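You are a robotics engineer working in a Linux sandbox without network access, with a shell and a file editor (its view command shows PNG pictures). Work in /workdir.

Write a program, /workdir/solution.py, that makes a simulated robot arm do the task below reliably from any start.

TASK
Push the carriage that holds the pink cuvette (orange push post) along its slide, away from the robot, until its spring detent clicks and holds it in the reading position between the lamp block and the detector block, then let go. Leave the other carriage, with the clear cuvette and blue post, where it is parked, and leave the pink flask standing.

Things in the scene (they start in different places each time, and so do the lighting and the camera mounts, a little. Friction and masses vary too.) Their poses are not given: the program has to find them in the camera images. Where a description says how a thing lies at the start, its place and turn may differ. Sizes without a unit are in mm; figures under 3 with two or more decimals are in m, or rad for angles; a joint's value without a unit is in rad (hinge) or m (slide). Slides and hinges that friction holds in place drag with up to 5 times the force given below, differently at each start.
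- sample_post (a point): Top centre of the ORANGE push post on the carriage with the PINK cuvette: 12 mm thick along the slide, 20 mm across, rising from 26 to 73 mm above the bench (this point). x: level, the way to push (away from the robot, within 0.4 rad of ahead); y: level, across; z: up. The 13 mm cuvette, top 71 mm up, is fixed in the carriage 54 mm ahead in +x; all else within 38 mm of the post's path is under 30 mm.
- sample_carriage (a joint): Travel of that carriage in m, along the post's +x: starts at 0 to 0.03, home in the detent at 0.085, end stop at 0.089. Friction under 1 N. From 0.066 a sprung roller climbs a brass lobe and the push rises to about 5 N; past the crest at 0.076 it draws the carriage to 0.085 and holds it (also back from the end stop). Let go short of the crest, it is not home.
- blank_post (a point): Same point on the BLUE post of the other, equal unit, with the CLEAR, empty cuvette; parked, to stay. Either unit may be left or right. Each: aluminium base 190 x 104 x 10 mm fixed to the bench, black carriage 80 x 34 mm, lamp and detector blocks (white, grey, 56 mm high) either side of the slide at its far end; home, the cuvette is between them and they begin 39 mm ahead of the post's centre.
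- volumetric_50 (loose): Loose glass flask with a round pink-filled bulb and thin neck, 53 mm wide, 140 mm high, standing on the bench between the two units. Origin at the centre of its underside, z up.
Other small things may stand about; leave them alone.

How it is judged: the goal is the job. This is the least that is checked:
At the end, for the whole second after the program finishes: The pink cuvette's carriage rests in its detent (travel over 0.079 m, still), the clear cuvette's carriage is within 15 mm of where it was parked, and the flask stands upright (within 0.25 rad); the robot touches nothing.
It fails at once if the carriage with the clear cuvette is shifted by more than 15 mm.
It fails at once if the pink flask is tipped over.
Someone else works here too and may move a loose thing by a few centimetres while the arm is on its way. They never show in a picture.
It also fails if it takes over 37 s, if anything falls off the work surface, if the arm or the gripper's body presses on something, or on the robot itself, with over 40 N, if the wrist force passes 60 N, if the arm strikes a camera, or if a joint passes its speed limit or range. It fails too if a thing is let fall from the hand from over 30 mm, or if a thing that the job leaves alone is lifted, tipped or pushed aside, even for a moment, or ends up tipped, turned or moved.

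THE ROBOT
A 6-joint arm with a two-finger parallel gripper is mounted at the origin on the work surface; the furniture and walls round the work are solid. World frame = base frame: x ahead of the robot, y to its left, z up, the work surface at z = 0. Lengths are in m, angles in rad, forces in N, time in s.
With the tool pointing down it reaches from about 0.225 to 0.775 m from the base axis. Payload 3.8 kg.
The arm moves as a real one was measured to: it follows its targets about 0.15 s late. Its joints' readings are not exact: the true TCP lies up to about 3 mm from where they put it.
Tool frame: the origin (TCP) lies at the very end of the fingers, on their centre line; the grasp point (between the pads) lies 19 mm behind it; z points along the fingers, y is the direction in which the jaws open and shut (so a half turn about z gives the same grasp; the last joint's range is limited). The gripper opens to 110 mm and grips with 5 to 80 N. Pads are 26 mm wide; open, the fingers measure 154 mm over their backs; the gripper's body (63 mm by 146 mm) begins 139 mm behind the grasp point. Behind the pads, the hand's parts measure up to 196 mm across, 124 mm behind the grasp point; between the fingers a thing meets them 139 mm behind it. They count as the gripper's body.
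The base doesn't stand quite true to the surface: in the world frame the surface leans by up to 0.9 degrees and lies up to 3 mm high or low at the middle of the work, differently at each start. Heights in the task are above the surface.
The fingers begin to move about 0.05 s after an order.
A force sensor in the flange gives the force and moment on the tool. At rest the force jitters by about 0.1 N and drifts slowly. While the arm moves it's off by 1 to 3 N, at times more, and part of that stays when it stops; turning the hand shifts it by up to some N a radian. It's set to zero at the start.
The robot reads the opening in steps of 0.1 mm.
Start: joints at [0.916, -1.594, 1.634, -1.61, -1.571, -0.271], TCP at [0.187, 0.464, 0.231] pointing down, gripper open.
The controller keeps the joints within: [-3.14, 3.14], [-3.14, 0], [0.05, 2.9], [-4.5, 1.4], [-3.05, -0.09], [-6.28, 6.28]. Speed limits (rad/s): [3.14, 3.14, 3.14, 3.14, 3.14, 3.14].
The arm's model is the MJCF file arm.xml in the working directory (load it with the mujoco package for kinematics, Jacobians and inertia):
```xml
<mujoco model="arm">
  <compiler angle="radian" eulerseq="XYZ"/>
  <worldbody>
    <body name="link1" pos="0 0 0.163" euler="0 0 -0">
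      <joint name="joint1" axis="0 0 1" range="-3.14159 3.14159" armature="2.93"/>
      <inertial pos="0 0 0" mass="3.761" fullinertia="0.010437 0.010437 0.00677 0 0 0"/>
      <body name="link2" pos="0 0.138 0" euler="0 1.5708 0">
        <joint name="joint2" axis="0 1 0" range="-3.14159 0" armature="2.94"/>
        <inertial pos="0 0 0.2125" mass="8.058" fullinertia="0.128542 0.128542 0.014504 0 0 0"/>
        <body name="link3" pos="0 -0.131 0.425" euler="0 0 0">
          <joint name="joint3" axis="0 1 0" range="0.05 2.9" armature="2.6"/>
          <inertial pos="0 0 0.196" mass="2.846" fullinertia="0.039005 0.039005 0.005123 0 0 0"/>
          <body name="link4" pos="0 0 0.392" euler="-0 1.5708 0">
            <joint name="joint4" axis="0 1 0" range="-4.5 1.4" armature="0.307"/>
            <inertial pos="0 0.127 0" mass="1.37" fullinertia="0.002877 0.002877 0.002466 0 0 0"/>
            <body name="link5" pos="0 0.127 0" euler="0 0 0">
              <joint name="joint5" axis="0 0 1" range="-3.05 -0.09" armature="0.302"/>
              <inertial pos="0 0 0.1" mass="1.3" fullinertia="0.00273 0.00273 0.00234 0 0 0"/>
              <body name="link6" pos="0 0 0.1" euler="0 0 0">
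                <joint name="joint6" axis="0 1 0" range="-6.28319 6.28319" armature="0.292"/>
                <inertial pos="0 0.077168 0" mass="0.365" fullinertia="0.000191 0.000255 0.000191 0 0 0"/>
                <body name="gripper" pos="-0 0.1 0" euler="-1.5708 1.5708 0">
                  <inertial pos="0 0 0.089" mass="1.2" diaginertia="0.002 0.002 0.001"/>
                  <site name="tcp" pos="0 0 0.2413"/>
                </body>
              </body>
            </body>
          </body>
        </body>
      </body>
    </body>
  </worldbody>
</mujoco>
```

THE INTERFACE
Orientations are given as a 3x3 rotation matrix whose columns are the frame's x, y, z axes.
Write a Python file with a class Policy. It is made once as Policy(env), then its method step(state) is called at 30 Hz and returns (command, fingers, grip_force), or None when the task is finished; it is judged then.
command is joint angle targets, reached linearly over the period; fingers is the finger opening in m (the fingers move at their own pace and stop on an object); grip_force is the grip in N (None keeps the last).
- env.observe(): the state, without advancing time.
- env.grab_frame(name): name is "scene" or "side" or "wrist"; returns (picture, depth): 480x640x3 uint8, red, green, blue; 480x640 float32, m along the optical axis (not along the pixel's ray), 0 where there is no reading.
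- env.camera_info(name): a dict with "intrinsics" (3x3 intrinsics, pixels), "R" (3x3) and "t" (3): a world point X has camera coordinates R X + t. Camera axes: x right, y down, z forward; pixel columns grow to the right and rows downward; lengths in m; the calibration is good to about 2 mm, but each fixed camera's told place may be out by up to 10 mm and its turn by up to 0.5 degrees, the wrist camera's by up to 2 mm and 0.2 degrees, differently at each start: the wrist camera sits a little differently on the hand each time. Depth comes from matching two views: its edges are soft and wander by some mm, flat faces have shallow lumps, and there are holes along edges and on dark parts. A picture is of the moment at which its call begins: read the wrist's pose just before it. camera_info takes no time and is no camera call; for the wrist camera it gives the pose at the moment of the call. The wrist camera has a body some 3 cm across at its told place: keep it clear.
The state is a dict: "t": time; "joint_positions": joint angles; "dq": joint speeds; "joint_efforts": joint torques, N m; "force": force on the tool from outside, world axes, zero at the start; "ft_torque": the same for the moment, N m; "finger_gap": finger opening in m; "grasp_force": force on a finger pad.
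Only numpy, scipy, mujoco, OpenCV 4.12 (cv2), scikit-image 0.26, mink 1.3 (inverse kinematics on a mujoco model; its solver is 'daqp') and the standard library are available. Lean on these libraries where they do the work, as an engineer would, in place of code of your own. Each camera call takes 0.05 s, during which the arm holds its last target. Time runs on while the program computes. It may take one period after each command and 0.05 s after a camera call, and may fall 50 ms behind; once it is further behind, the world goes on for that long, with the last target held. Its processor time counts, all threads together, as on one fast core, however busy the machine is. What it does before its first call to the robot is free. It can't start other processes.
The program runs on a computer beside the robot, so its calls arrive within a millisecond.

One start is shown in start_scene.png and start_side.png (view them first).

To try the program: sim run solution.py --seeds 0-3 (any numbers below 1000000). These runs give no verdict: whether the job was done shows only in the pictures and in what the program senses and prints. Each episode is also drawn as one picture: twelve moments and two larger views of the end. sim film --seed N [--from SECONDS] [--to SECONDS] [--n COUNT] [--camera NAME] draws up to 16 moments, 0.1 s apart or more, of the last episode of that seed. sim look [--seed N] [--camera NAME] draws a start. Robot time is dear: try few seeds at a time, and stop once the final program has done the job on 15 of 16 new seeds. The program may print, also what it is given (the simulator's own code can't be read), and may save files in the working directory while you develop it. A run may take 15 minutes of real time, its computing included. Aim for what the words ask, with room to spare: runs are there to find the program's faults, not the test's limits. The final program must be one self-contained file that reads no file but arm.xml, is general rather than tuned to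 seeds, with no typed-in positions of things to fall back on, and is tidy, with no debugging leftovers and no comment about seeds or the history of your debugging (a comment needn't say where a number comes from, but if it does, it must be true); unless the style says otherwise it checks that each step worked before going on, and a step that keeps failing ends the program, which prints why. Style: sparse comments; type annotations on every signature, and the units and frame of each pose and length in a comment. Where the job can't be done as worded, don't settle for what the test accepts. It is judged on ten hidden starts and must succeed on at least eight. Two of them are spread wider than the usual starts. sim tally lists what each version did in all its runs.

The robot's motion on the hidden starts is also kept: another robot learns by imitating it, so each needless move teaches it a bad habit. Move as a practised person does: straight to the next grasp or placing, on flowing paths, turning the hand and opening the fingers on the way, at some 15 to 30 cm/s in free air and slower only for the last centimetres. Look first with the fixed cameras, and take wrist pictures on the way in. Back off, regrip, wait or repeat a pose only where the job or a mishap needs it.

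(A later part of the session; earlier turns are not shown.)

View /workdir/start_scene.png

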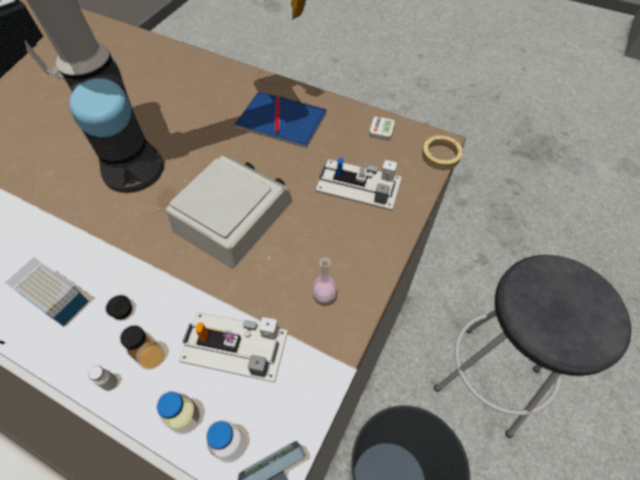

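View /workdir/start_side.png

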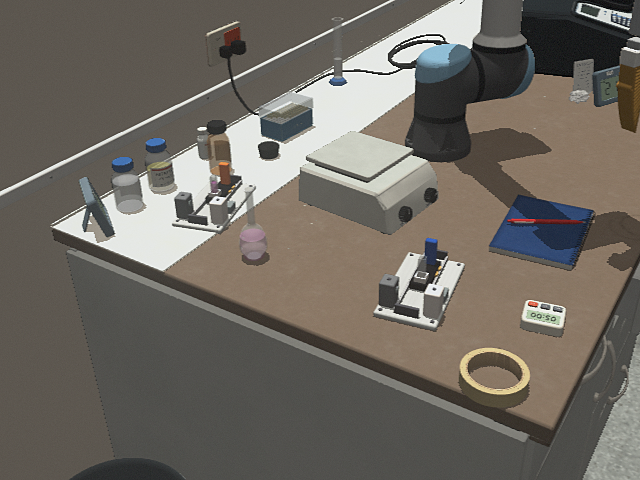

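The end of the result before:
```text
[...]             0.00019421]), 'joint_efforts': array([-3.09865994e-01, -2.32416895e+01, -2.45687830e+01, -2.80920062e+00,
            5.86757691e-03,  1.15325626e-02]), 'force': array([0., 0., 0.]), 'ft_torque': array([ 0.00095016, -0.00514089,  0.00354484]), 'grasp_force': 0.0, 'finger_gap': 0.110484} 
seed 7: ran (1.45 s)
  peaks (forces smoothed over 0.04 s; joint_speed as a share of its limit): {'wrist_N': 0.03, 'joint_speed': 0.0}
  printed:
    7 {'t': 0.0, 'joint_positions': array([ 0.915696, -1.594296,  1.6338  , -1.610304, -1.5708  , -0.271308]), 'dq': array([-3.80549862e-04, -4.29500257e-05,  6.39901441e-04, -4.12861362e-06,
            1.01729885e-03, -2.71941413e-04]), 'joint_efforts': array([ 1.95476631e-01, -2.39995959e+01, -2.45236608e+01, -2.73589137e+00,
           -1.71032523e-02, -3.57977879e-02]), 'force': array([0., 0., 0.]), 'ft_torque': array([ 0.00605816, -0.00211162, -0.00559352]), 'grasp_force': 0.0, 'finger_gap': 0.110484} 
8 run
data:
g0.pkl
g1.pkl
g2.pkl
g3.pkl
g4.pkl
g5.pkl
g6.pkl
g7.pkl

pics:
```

```bash
cd /workdir; cat > m.py <<'E'
import pickle,numpy as np,cv2
D=[pickle.load(open(f'data/g{k}.pkl','rb')) for k in range(8)]
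for n in ('scene','side','wrist'):
    im=[d[n][0][0] for d in D]+[np.zeros((480,640,3),np.uint8)]
    cv2.imwrite(f'pics/{n}.png',np.vstack([np.hstack(im[i:i+3]) for i in (0,3,6)])[...,::-1])
    for d in D:
        i=d[n][1]; print(n,(-i['R'].T@i['t']).round(3),i['R'][2].round(2),i['intrinsics'][0,0], (d[n][0][1]>0).mean())
E
python3 m.py
```

View /workdir/pics/scene.png

View /workdir/pics/side.png

View /workdir/pics/wrist.png

```text
scene [ 0.759 -0.5    0.826] [-0.28  0.52 -0.81] 450.4504370004563 0.945439453125
scene [ 0.795 -0.474  0.822] [-0.28  0.52 -0.81] 450.4504370004563 0.9511197916666667
scene [ 0.76  -0.482  0.835] [-0.27  0.52 -0.81] 450.4504370004563 0.948212890625
scene [ 0.767 -0.501  0.825] [-0.3   0.52 -0.8 ] 450.4504370004563 0.9490592447916667
scene [ 0.776 -0.475  0.819] [-0.27  0.53 -0.81] 450.4504370004563 0.9496940104166667
scene [ 0.795 -0.465  0.849] [-0.29  0.5  -0.81] 450.4504370004563 0.9515169270833334
scene [ 0.786 -0.467  0.852] [-0.29  0.48 -0.83] 450.4504370004563 0.9525227864583333
scene [ 0.746 -0.494  0.818] [-0.26  0.53 -0.81] 450.4504370004563 0.9508268229166666
side [1.453 0.646 0.756] [-0.7  -0.49 -0.52] 745.5281623892031 0.955712890625
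side [1.458 0.658 0.739] [-0.71 -0.5  -0.5 ] 745.5281623892031 0.9490657552083334
side [1.419 0.65  0.759] [-0.69 -0.49 -0.53] 745.5281623892031 0.9527994791666666
side [1.431 0.646 0.736] [-0.7  -0.51 -0.5 ] 745.5281623892031 0.9545149739583333
side [1.458 0.637 0.747] [-0.72 -0.47 -0.51] 745.5281623892031 0.9437076822916667
side [1.44  0.649 0.75 ] [-0.71 -0.48 -0.52] 745.5281623892031 0.95140625
side [1.444 0.659 0.746] [-0.7  -0.52 -0.5 ] 745.5281623892031 0.9555240885416667
side [1.427 0.627 0.74 ] [-0.71 -0.49 -0.51] 745.5281623892031 0.9536067708333333
wrist [0.229 0.518 0.452] [-0.08 -0.19 -0.98] 440.6251843827394 0.9595377604166667
wrist [0.229 0.518 0.452] [-0.08 -0.19 -0.98] 440.6251843827394 0.9596451822916666
wrist [0.229 0.518 0.452] [-0.08 -0.19 -0.98] 440.6251843827394 0.9574772135416667
wrist [0.229 0.518 0.452] [-0.08 -0.19 -0.98] 440.6251843827394 0.9580436197916666
wrist [0.229 0.518 0.452] [-0.08 -0.19 -0.98] 440.6251843827394 0.9591341145833333
wrist [0.229 0.518 0.452] [-0.08 -0.19 -0.98] 440.6251843827394 0.9596126302083333
wrist [0.229 0.518 0.452] [-0.08 -0.19 -0.98] 440.6251843827394 0.9602018229166667
wrist [0.229 0.518 0.452] [-0.08 -0.19 -0.98] 440.6251843827394 0.9573665364583334
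```

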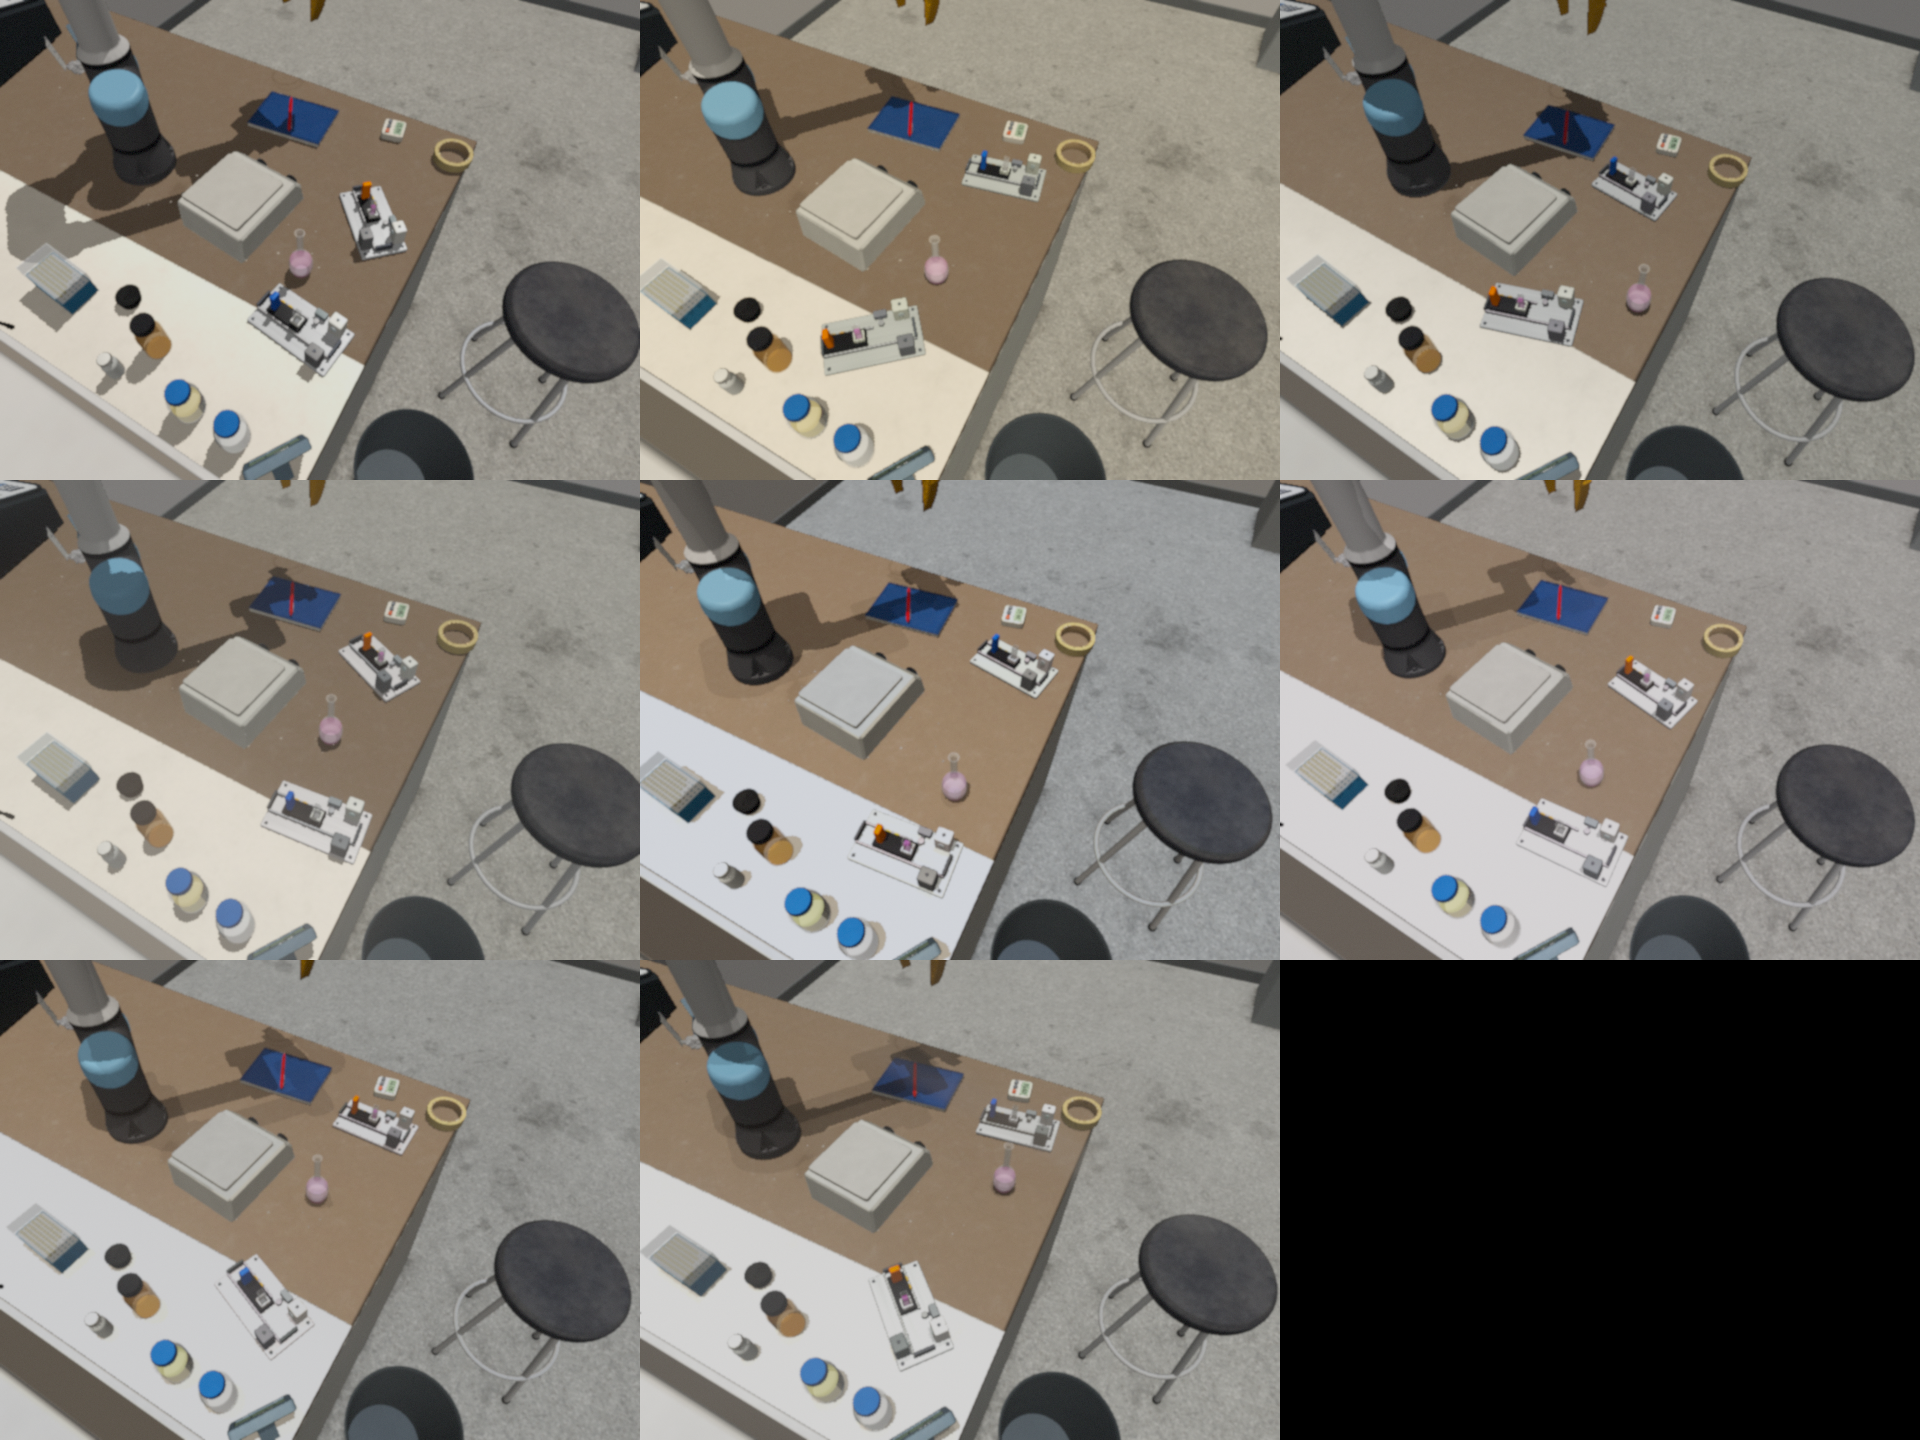

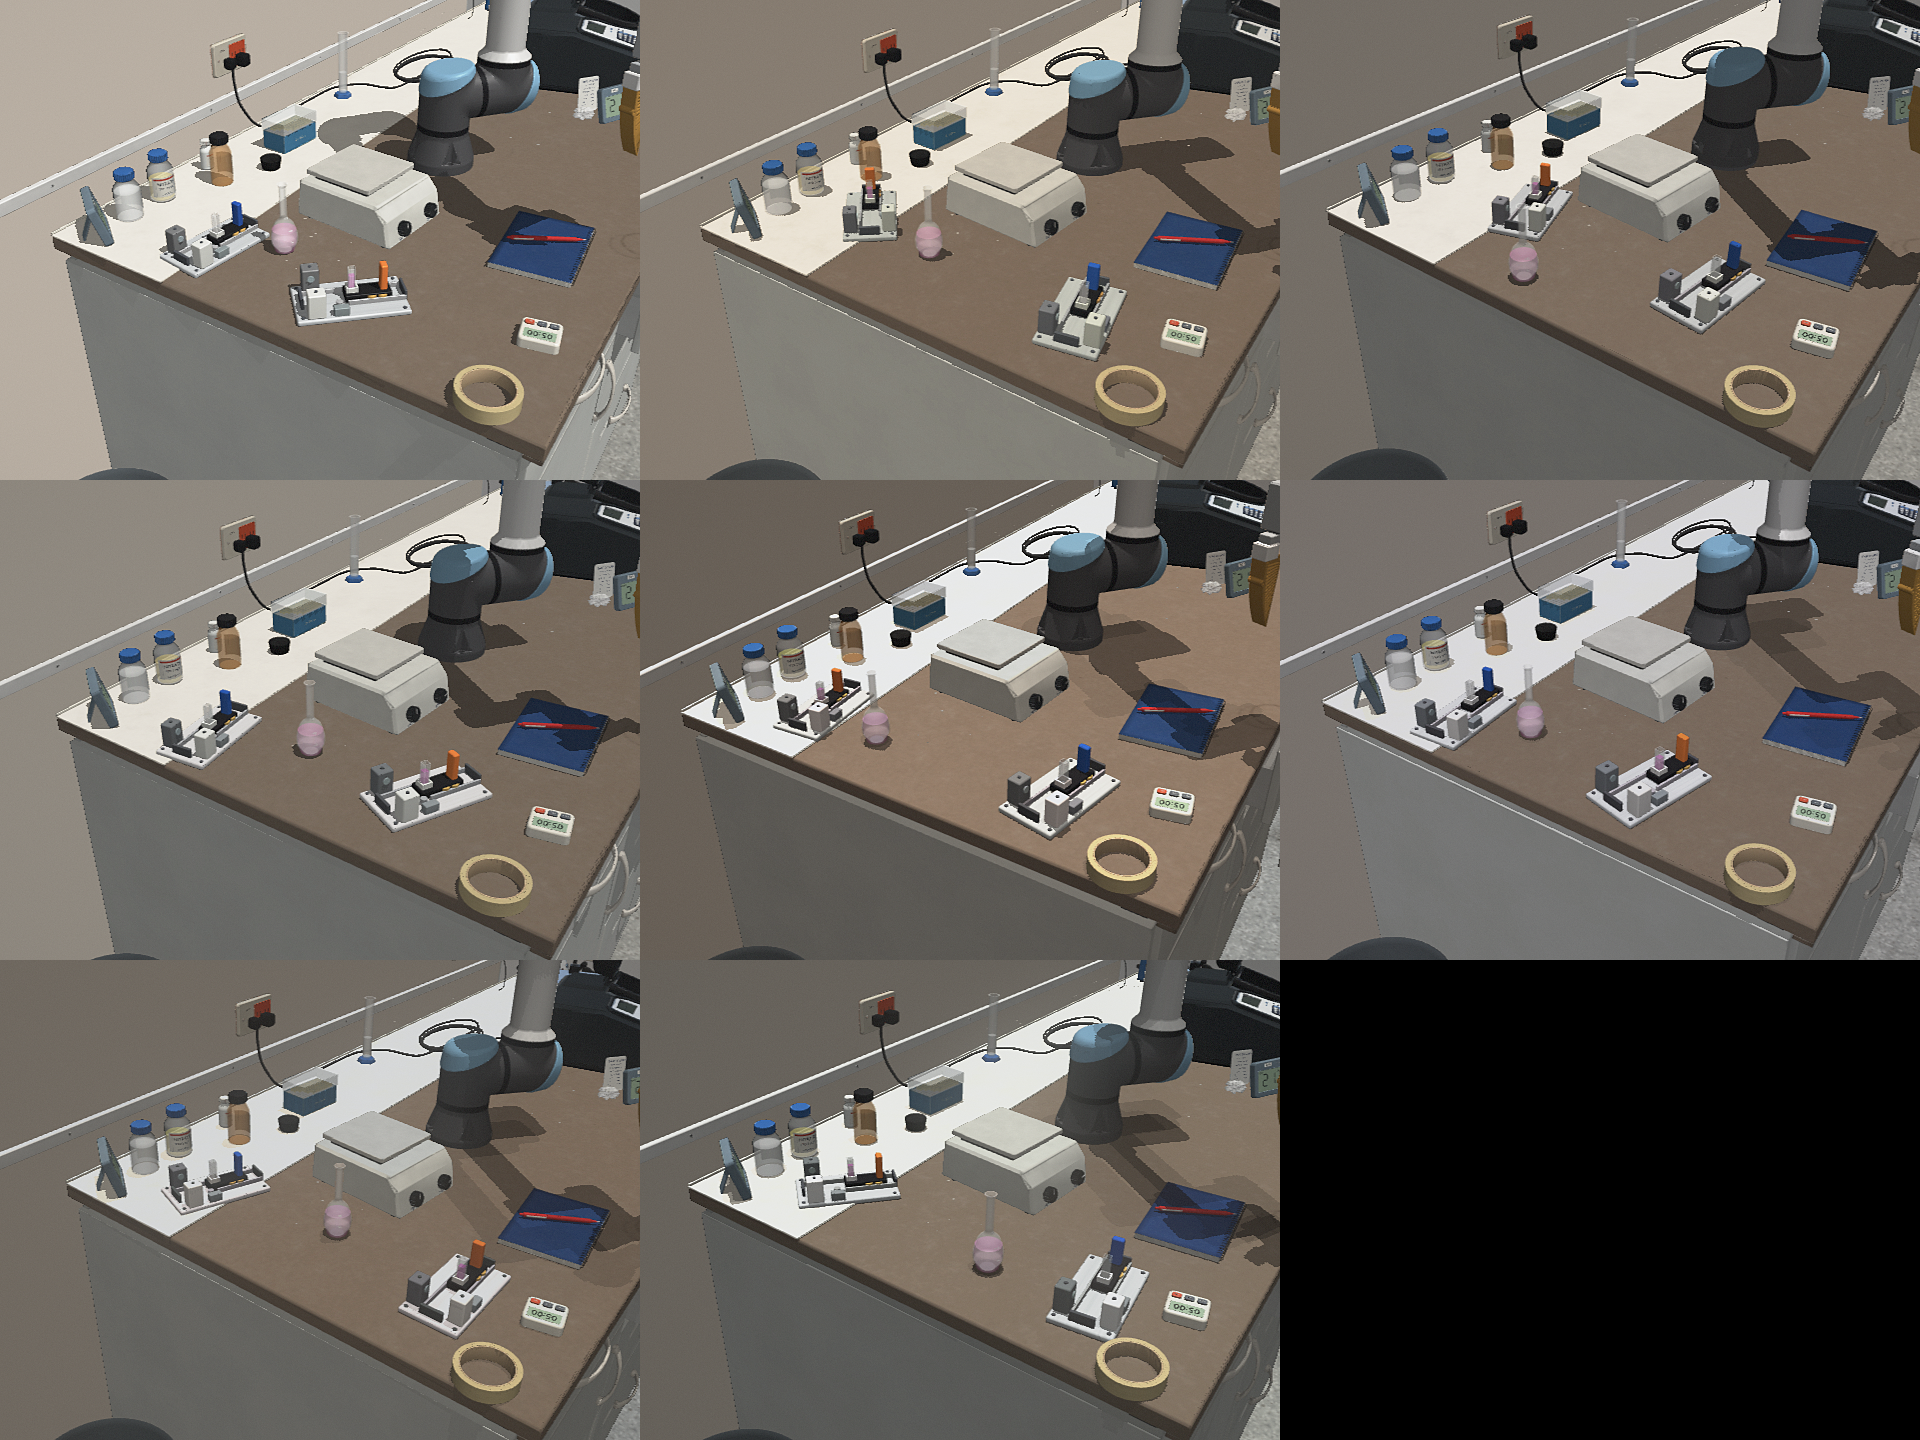

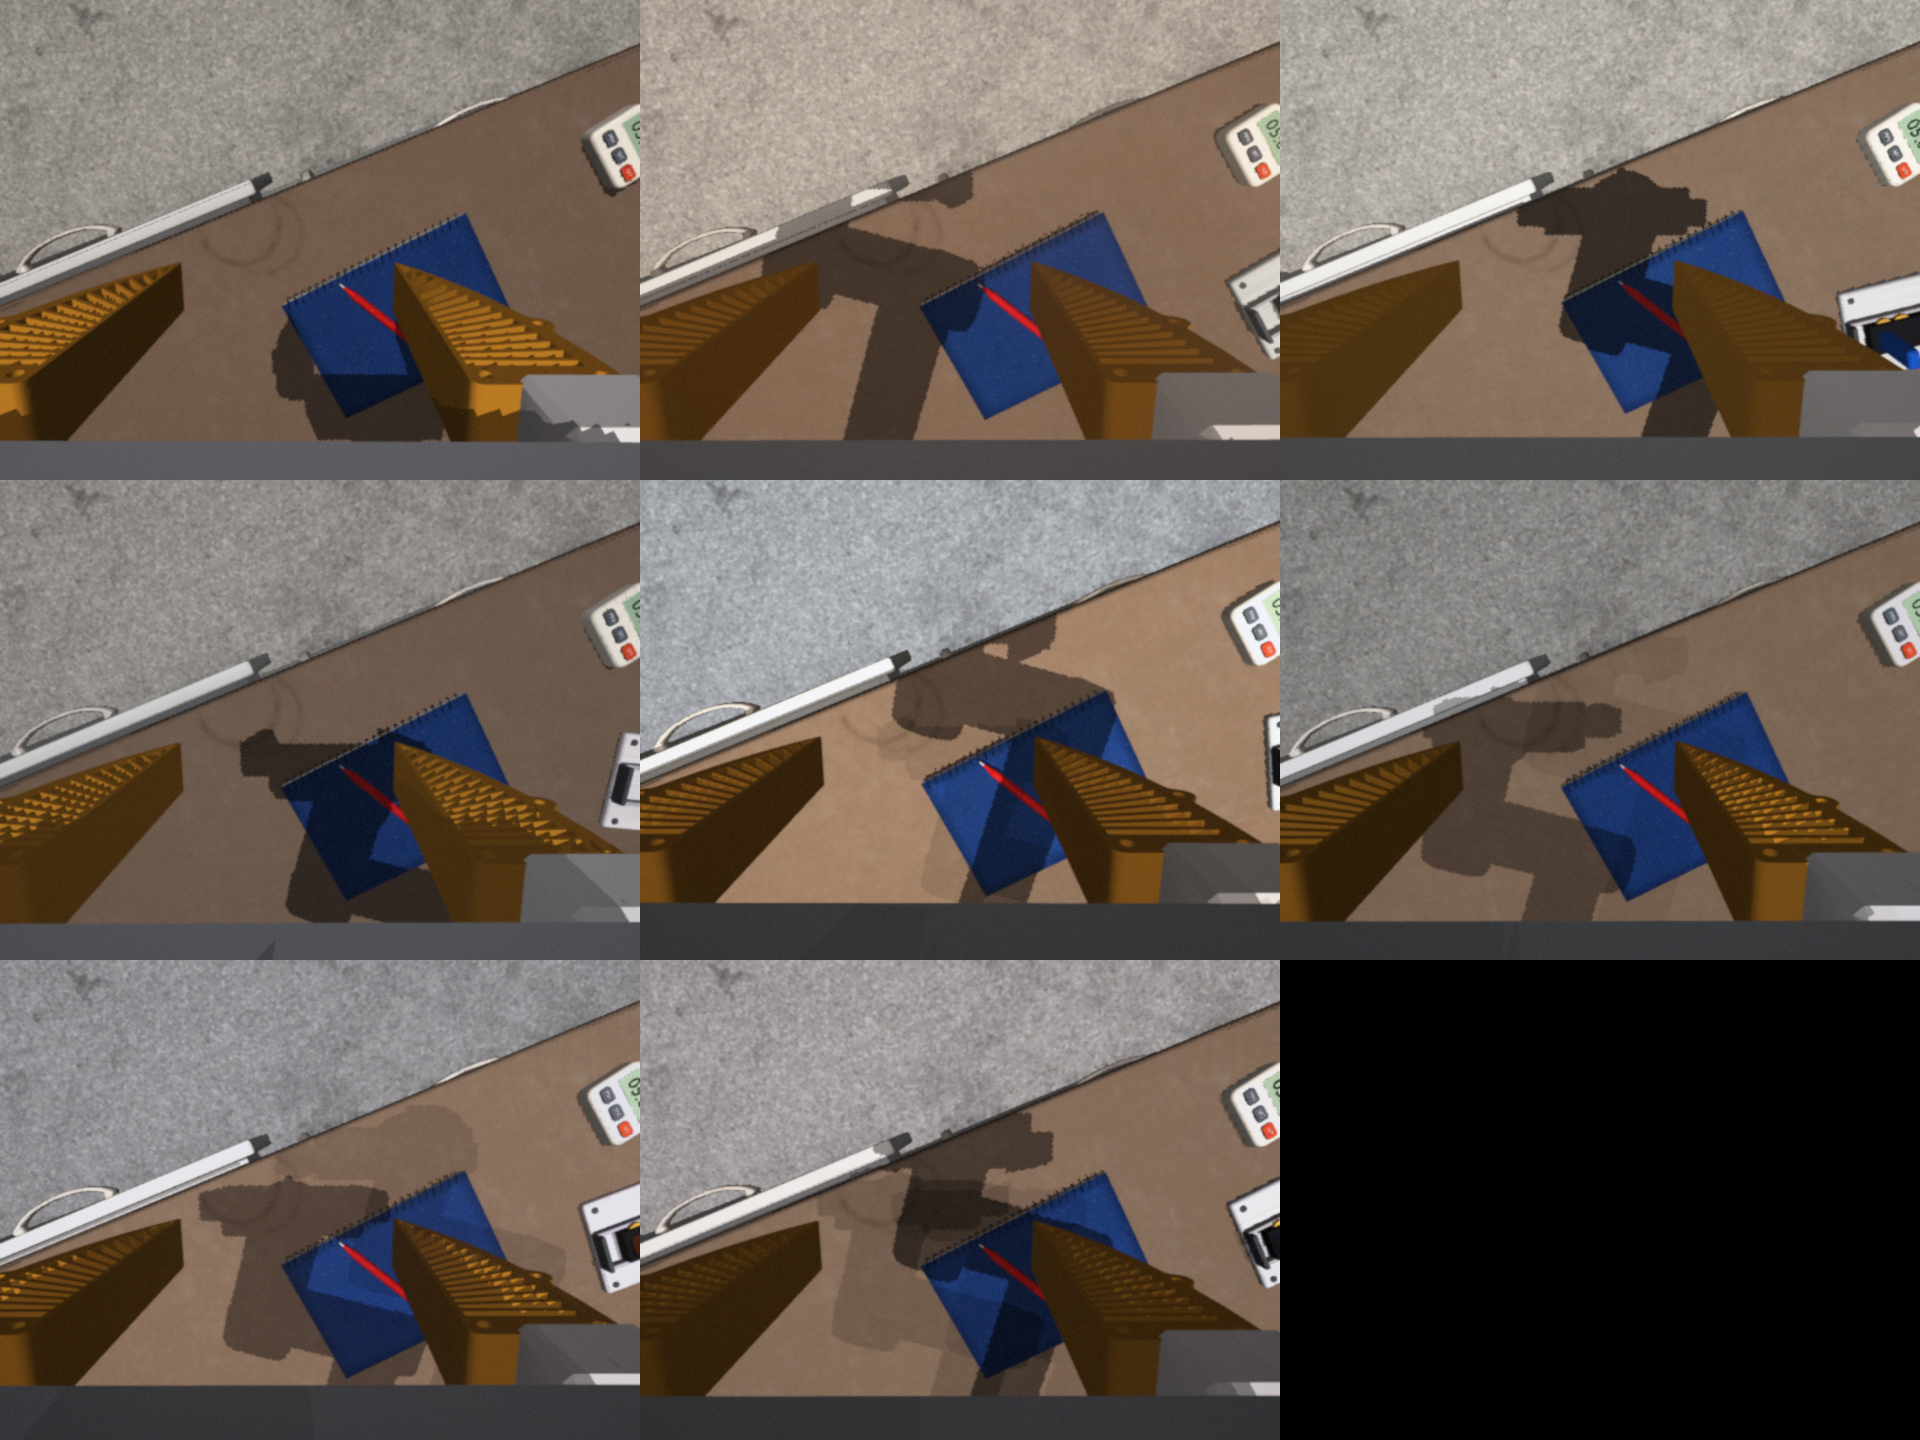

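```bash
cd /workdir; cat > m2.py <<'E'
import pickle,numpy as np,cv2,mujoco
np.set_printoptions(precision=4,suppress=True)
D=[pickle.load(open(f'data/g{k}.pkl','rb')) for k in range(8)]
def cloud(dep,i):
    K=i['intrinsics'];v,u=np.mgrid[:480,:640]
    P=np.stack([(u-K[0,2])/K[0,0]*dep,(v-K[1,2])/K[1,1]*dep,dep],-1)
    return (P-i['t'])@i['R']
rows=[]
for d in D[:4]:
  row=[]
  for n in ('scene','side'):
    (im,dep),i=d[n];P=cloud(dep,i)
    hsv=cv2.cvtColor(im,cv2.COLOR_RGB2HSV)
    m=(hsv[...,0]>4)&(hsv[...,0]<18)&(hsv[...,1]>170)&(P[...,2]<.1)&(P[...,0]>.3)&(dep>0)
    k,lab,st,c=cv2.connectedComponentsWithStats(m.astype('u1'))
    j=1+st[1:,4].argmax();print(n,st[j],np.median(P[lab==j],0),P[lab==j][:,2].max(),np.median(hsv[lab==j],0))
    u,v=c[j].astype(int);u+=25 if n=='scene' else -25
    sl=np.s_[v-45:v+55,u-60:u+60]
    z=cv2.applyColorMap(np.clip((P[...,2]+.01)/.1*255,0,255).astype('u1'),cv2.COLORMAP_TURBO);z[dep==0]=0
    row+=[cv2.resize(x[sl],None,fx=4,fy=4,interpolation=0) for x in (im[...,::-1],z)]
  rows.append(np.hstack(row))
cv2.imwrite('pics/a.png',np.vstack(rows))
m=mujoco.MjModel.from_xml_path('arm.xml');dd=mujoco.MjData(m)
for d in D[:3]:
  dd.qpos[:]=d['state']['joint_positions'];mujoco.mj_forward(m,dd)
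  p=dd.site_xpos[0];R=dd.site_xmat[0].reshape(3,3);i=d['wrist'][1]
  print(p,R,'cam in tool',R.T@(-i['R'].T@i['t']-p),i['R']@R,sep='\n')
(im,dep),i=d['wrist'];P=(cloud(dep,i)-p)@R
for z in np.arange(-.16,.01,.01):
  s=P[(dep>0)&(abs(P[...,2]-z)<.002)]
  for sg in (1,-1):
    t=s[s[:,1]*sg>0]
    if len(t):print(round(z,3),sg,np.percentile(t[:,0],[1,99]),np.percentile(t[:,1],[1,99]))
E
python3 m2.py
```

View /workdir/pics/a.png

```text
scene [361 184   9  16 111] [0.5356 0.1582 0.0471] 0.06864206964123919 [ 14. 255. 121.]
side [379 262   9  28 186] [0.5499 0.1599 0.0315] 0.05614403406619507 [ 11.  185.  196.5]
scene [182 330  12  19 156] [ 0.4334 -0.2959  0.0431] 0.06932104214704712 [ 15. 255. 152.]
side [225 168  11  21 116] [ 0.4202 -0.2921  0.0553] 0.06861583133546961 [ 11. 186. 143.]
scene [210 286  10  20 143] [ 0.4    -0.2066  0.0421] 0.06328292161736876 [ 14. 255. 110.]
side [260 164  11  22 167] [ 0.3925 -0.2017  0.0395] 0.06221309319998126 [ 11. 184. 118.]
scene [363 153   8  17  85] [0.4926 0.2339 0.0737] 0.08644062943533616 [ 13. 202. 131.]
side [445 271  14  29 269] [0.4876 0.2458 0.0462] 0.0683808729804009 [ 11. 183. 135.]
[0.1872 0.4636 0.2311]
[[-0.3744 -0.9272 -0.    ]
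 [-0.9272  0.3744 -0.    ]
 [ 0.      0.     -1.    ]]
cam in tool
[-0.066  -0.0182 -0.2209]
[[-0.0005 -1.      0.0009]
 [ 0.9794 -0.0007 -0.2017]
 [ 0.2017  0.0007  0.9794]]
[0.1872 0.4636 0.2311]
[[-0.3745 -0.9272 -0.    ]
 [-0.9272  0.3745 -0.    ]
 [ 0.      0.     -1.    ]]
cam in tool
[-0.066  -0.0182 -0.2209]
[[-0.0005 -1.      0.0009]
 [ 0.9794 -0.0007 -0.2017]
 [ 0.2017  0.0007  0.9794]]
[0.1872 0.4636 0.2311]
[[-0.3744 -0.9272 -0.    ]
 [-0.9272  0.3744  0.    ]
 [ 0.      0.     -1.    ]]
cam in tool
[-0.066  -0.0182 -0.2209]
[[-0.0005 -1.      0.0008]
 [ 0.9794 -0.0007 -0.2018]
 [ 0.2018  0.0007  0.9794]]
-0.16 1 [-0.0238 -0.0209] [0.0005 0.032 ]
-0.16 -1 [-0.024  -0.0212] [-0.0661 -0.0008]
-0.15 1 [-0.0171 -0.014 ] [0.0024 0.0416]
-0.15 -1 [-0.0175 -0.0144] [-0.0753 -0.0018]
-0.14 1 [-0.0099 -0.007 ] [0.0012 0.0467]
-0.14 -1 [-0.0149 -0.0082] [-0.0828 -0.0357]
-0.13 1 [-0.0033 -0.0003] [0.0059 0.0536]
-0.13 -1 [-0.0148 -0.0016] [-0.0899 -0.0514]
-0.12 1 [-0.0127  0.0052] [0.0493 0.0627]
-0.12 -1 [-0.0141  0.0039] [-0.093  -0.0537]
-0.11 1 [-0.0129  0.0112] [0.0546 0.0694]
-0.11 -1 [-0.013   0.0098] [-0.0955 -0.054 ]
-0.1 1 [-0.0125  0.0149] [0.055  0.0768]
-0.1 -1 [-0.0129  0.0125] [-0.1    -0.0539]
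-0.09 1 [-0.0125  0.0178] [0.0549 0.0835]
-0.09 -1 [-0.0127  0.0126] [-0.1034 -0.0542]
-0.08 1 [-0.0127  0.0168] [0.0551 0.0886]
-0.08 -1 [-0.0129  0.0148] [-0.1128 -0.054 ]
-0.07 1 [-0.0123  0.0211] [0.0551 0.0914]
-0.07 -1 [-0.0125  0.0152] [-0.1007 -0.054 ]
-0.06 1 [-0.0128  0.0274] [0.0549 0.0922]
-0.06 -1 [-0.0129  0.0156] [-0.1063 -0.0534]
-0.05 1 [-0.0126  0.029 ] [0.0549 0.0995]
-0.05 -1 [-0.0126  0.0198] [-0.1058 -0.0534]
-0.04 1 [-0.0122  0.0296] [0.0551 0.1068]
-0.04 -1 [-0.0123  0.03  ] [-0.1108 -0.0535]
-0.03 1 [-0.0117  0.0351] [0.0553 0.1139]
-0.03 -1 [-0.012   0.0189] [-0.1098 -0.0534]
-0.02 1 [-0.0114  0.0212] [0.0551 0.1138]
-0.02 -1 [-0.0124  0.0193] [-0.0973 -0.0538]
-0.01 1 [-0.0114  0.0169] [0.0554 0.08  ]
-0.01 -1 [-0.0125  0.0195] [-0.0883 -0.054 ]
0.0 1 [-0.0101  0.0898] [0.0432 0.1517]
0.0 -1 [-0.0108  0.0505] [-0.1472 -0.0555]
```

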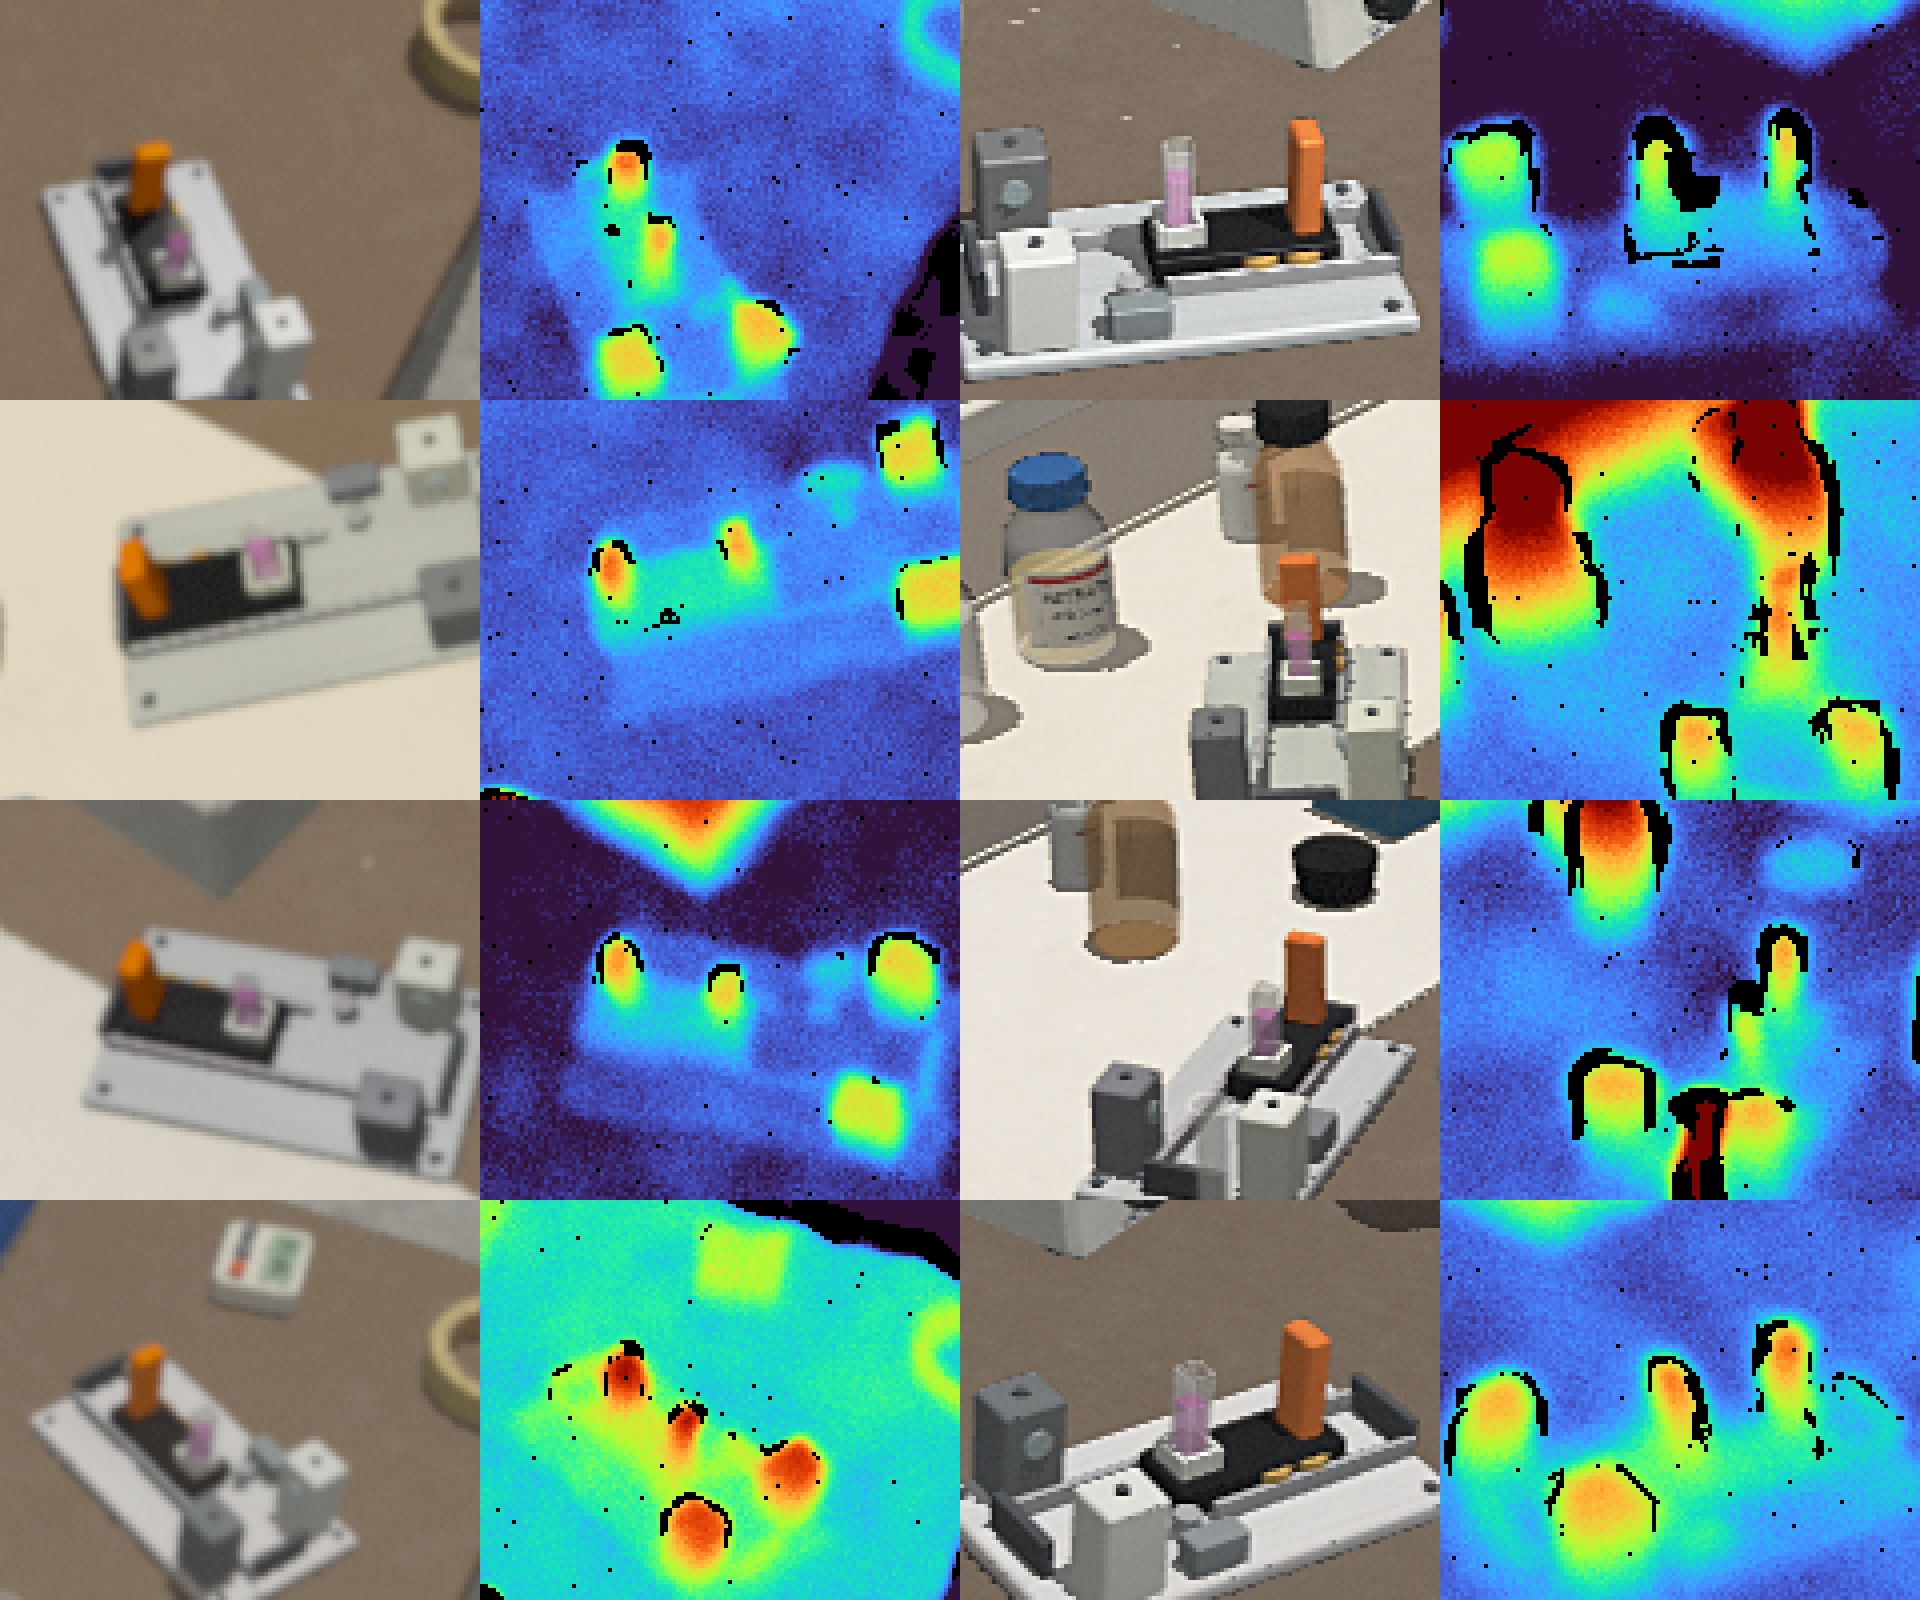

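```bash
cd /workdir; cat > m3.py <<'E'
import pickle,numpy as np,cv2
from scipy import ndimage as ni
np.set_printoptions(precision=4,suppress=True)
D=[pickle.load(open(f'data/g{k}.pkl','rb')) for k in range(8)]
def cloud(dep,i):
    K=i['intrinsics'];v,u=np.mgrid[:480,:640]
    P=np.stack([(u-K[0,2])/K[0,0]*dep,(v-K[1,2])/K[1,1]*dep,dep],-1)
    return (P-i['t'])@i['R']
out=[]
for d in D:
  for n in ('scene','side'):
    (im,dep),i=d[n];P=cloud(dep,i)
    Q=P[(dep>0)&(abs(P[...,2])<.04)&(P[...,0]>.2)&(P[...,0]<.8)&(abs(P[...,1])<.45)][::7]
    A=np.c_[Q[:,:2],np.ones(len(Q))];c=np.array([0,0,np.median(Q[:,2])])
    for tol in(.015,.008,.005,.004):
        k=abs(A@c-Q[:,2])<tol;c=np.linalg.lstsq(A[k],Q[k,2],rcond=None)[0]
    h=P[...,2]-P[...,:2]@c[:2]-c[2]
    hsv=cv2.cvtColor(im,cv2.COLOR_RGB2HSV)
    m=(hsv[...,0]>4)&(hsv[...,0]<18)&(hsv[...,1]>150)&(hsv[...,2]>50)
    k,lab,st,cc=cv2.connectedComponentsWithStats(m.astype('u1'))
    print(n,c)
    for j in range(1,k):
        s=(lab==j)&(dep>0)
        if st[j,4]>25 and s.any() and 0<np.median(h[s])<.12:print('   ',st[j],np.median(P[s],0),np.percentile(h[s],[10,90]),np.median(hsv[s],0))
    if n=='scene':
        H=np.zeros((480,300));s=(dep>0)&(P[...,0]>.2)&(P[...,0]<.799)&(abs(P[...,1])<.479)
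        np.maximum.at(H,(((.48-P[s][:,1])/.002).astype(int),((P[s][:,0]-.2)/.002).astype(int)),h[s])
        out.append(cv2.resize(cv2.applyColorMap(np.clip(ni.grey_closing(H,3)/.14*255,0,255).astype('u1'),cv2.COLORMAP_TURBO),None,fx=1.5,fy=1.5))
cv2.imwrite('pics/a.png',np.vstack([np.hstack(out[:4]),np.hstack(out[4:])]))
E
python3 m3.py
```

View /workdir/pics/a.png

```text
scene [ 0.0032  0.0126 -0.0054]
    [361 181  11  19 130] [0.5356 0.1585 0.0457] [0.0296 0.0664] [ 14. 255. 122.]
side [ 0.0004  0.0107 -0.0124]
    [378 261  10  29 238] [0.5497 0.1596 0.0296] [0.0291 0.0596] [ 11. 185. 188.]
    [525 319   9   5  29] [0.4957 0.3957 0.0093] [0.0126 0.0194] [  5. 178. 204.]
scene [-0.0123 -0.0008  0.0041]
    [182 329  13  20 175] [ 0.4333 -0.2959  0.0422] [0.0247 0.0647] [ 15. 255. 152.]
    [116 341  22  18  93] [ 0.374  -0.3682  0.086 ] [0.0779 0.0928] [ 17. 155. 128.]
    [135 349  15  14  73] [ 0.3787 -0.3565  0.0419] [0.0247 0.0617] [ 17. 155. 161.]
side [-0.0168 -0.0045  0.0151]
    [225 167  11  22 144] [ 0.4182 -0.2944  0.0539] [0.0335 0.0559] [ 11.  185.5 143. ]
    [529 320  10   6  32] [0.4977 0.3949 0.0249] [0.0131 0.0219] [  5. 175. 201.]
scene [ 0.0174 -0.0051 -0.0161]
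    [208 286  12  20 156] [ 0.3999 -0.2067  0.0417] [0.0297 0.0679] [ 14. 255. 110.]
side [ 0.0107 -0.0064 -0.0053]
    [260 163  11  23 212] [ 0.3923 -0.2017  0.0388] [0.0253 0.0563] [ 11. 184. 118.]
    [521 321   9   6  31] [0.4926 0.3983 0.0188] [0.0202 0.0227] [  5. 176. 201.]
scene [-0.006   0.0105  0.0207]
    [363 152   9  19 114] [0.4919 0.2339 0.0712] [0.034  0.0638] [ 13. 200. 131.]
side [-0.0161  0.0079  0.0093]
    [445 270  15  30 313] [0.4871 0.2457 0.046 ] [0.0268 0.0589] [ 11. 182. 136.]
    [535 328   9   6  30] [0.4902 0.3957 0.0268] [0.0207 0.0243] [  5.  176.  195.5]
scene [-0.0043  0.0045  0.0018]
    [234 345  13  19 116] [ 0.5191 -0.2676  0.0458] [0.0312 0.064 ] [ 13.  255.   95.5]
    [116 364   9   8  45] [ 0.3617 -0.3836  0.083 ] [0.078  0.0918] [ 16. 163.  99.]
side [-0.0036  0.0141  0.0019]
    [192 188  12  24 213] [ 0.513  -0.2619  0.0348] [0.029 0.053] [ 10. 186. 105.]
    [517 309   9   5  31] [0.4817 0.3865 0.0181] [0.0076 0.016 ] [  5.  178.5 229.5]
scene [-0.0082 -0.0018  0.0086]
    [345 176   9  18  93] [0.5111 0.1848 0.0456] [0.0299 0.0601] [ 13.  197.  143.5]
    [126 353   7   7  26] [ 0.3619 -0.379   0.0917] [0.0789 0.0929] [ 16.  156.5 112. ]
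side [-0.0086 -0.0008  0.006 ]
    [395 253  14  29 313] [0.5133 0.2004 0.0416] [0.0272 0.0595] [ 11. 185. 136.]
    [519 317   9   6  31] [0.4961 0.405  0.0215] [0.0186 0.0217] [  5. 181. 193.]
scene [-0.0152 -0.0087  0.0157]
    [352 135   7  19  68] [0.4647 0.2732 0.0531] [0.0305 0.064 ] [ 12.  183.5 113. ]
side [-0.0168 -0.0021  0.0104]
    [470 280  15  28 288] [0.472  0.2733 0.0463] [0.0324 0.0622] [ 10. 159. 113.]
    [531 338   9   7  29] [0.491  0.387  0.0217] [0.0176 0.0222] [  5. 175. 199.]
scene [0.0019 0.0099 0.0001]
    [249 305  12  15  88] [ 0.4834 -0.2005  0.0496] [0.0368 0.0642] [ 12. 162. 116.]
side [0.     0.0084 0.0001]
    [235 193   8  25 152] [ 0.481  -0.2097  0.0339] [0.0268 0.0504] [ 11. 179. 111.]
```

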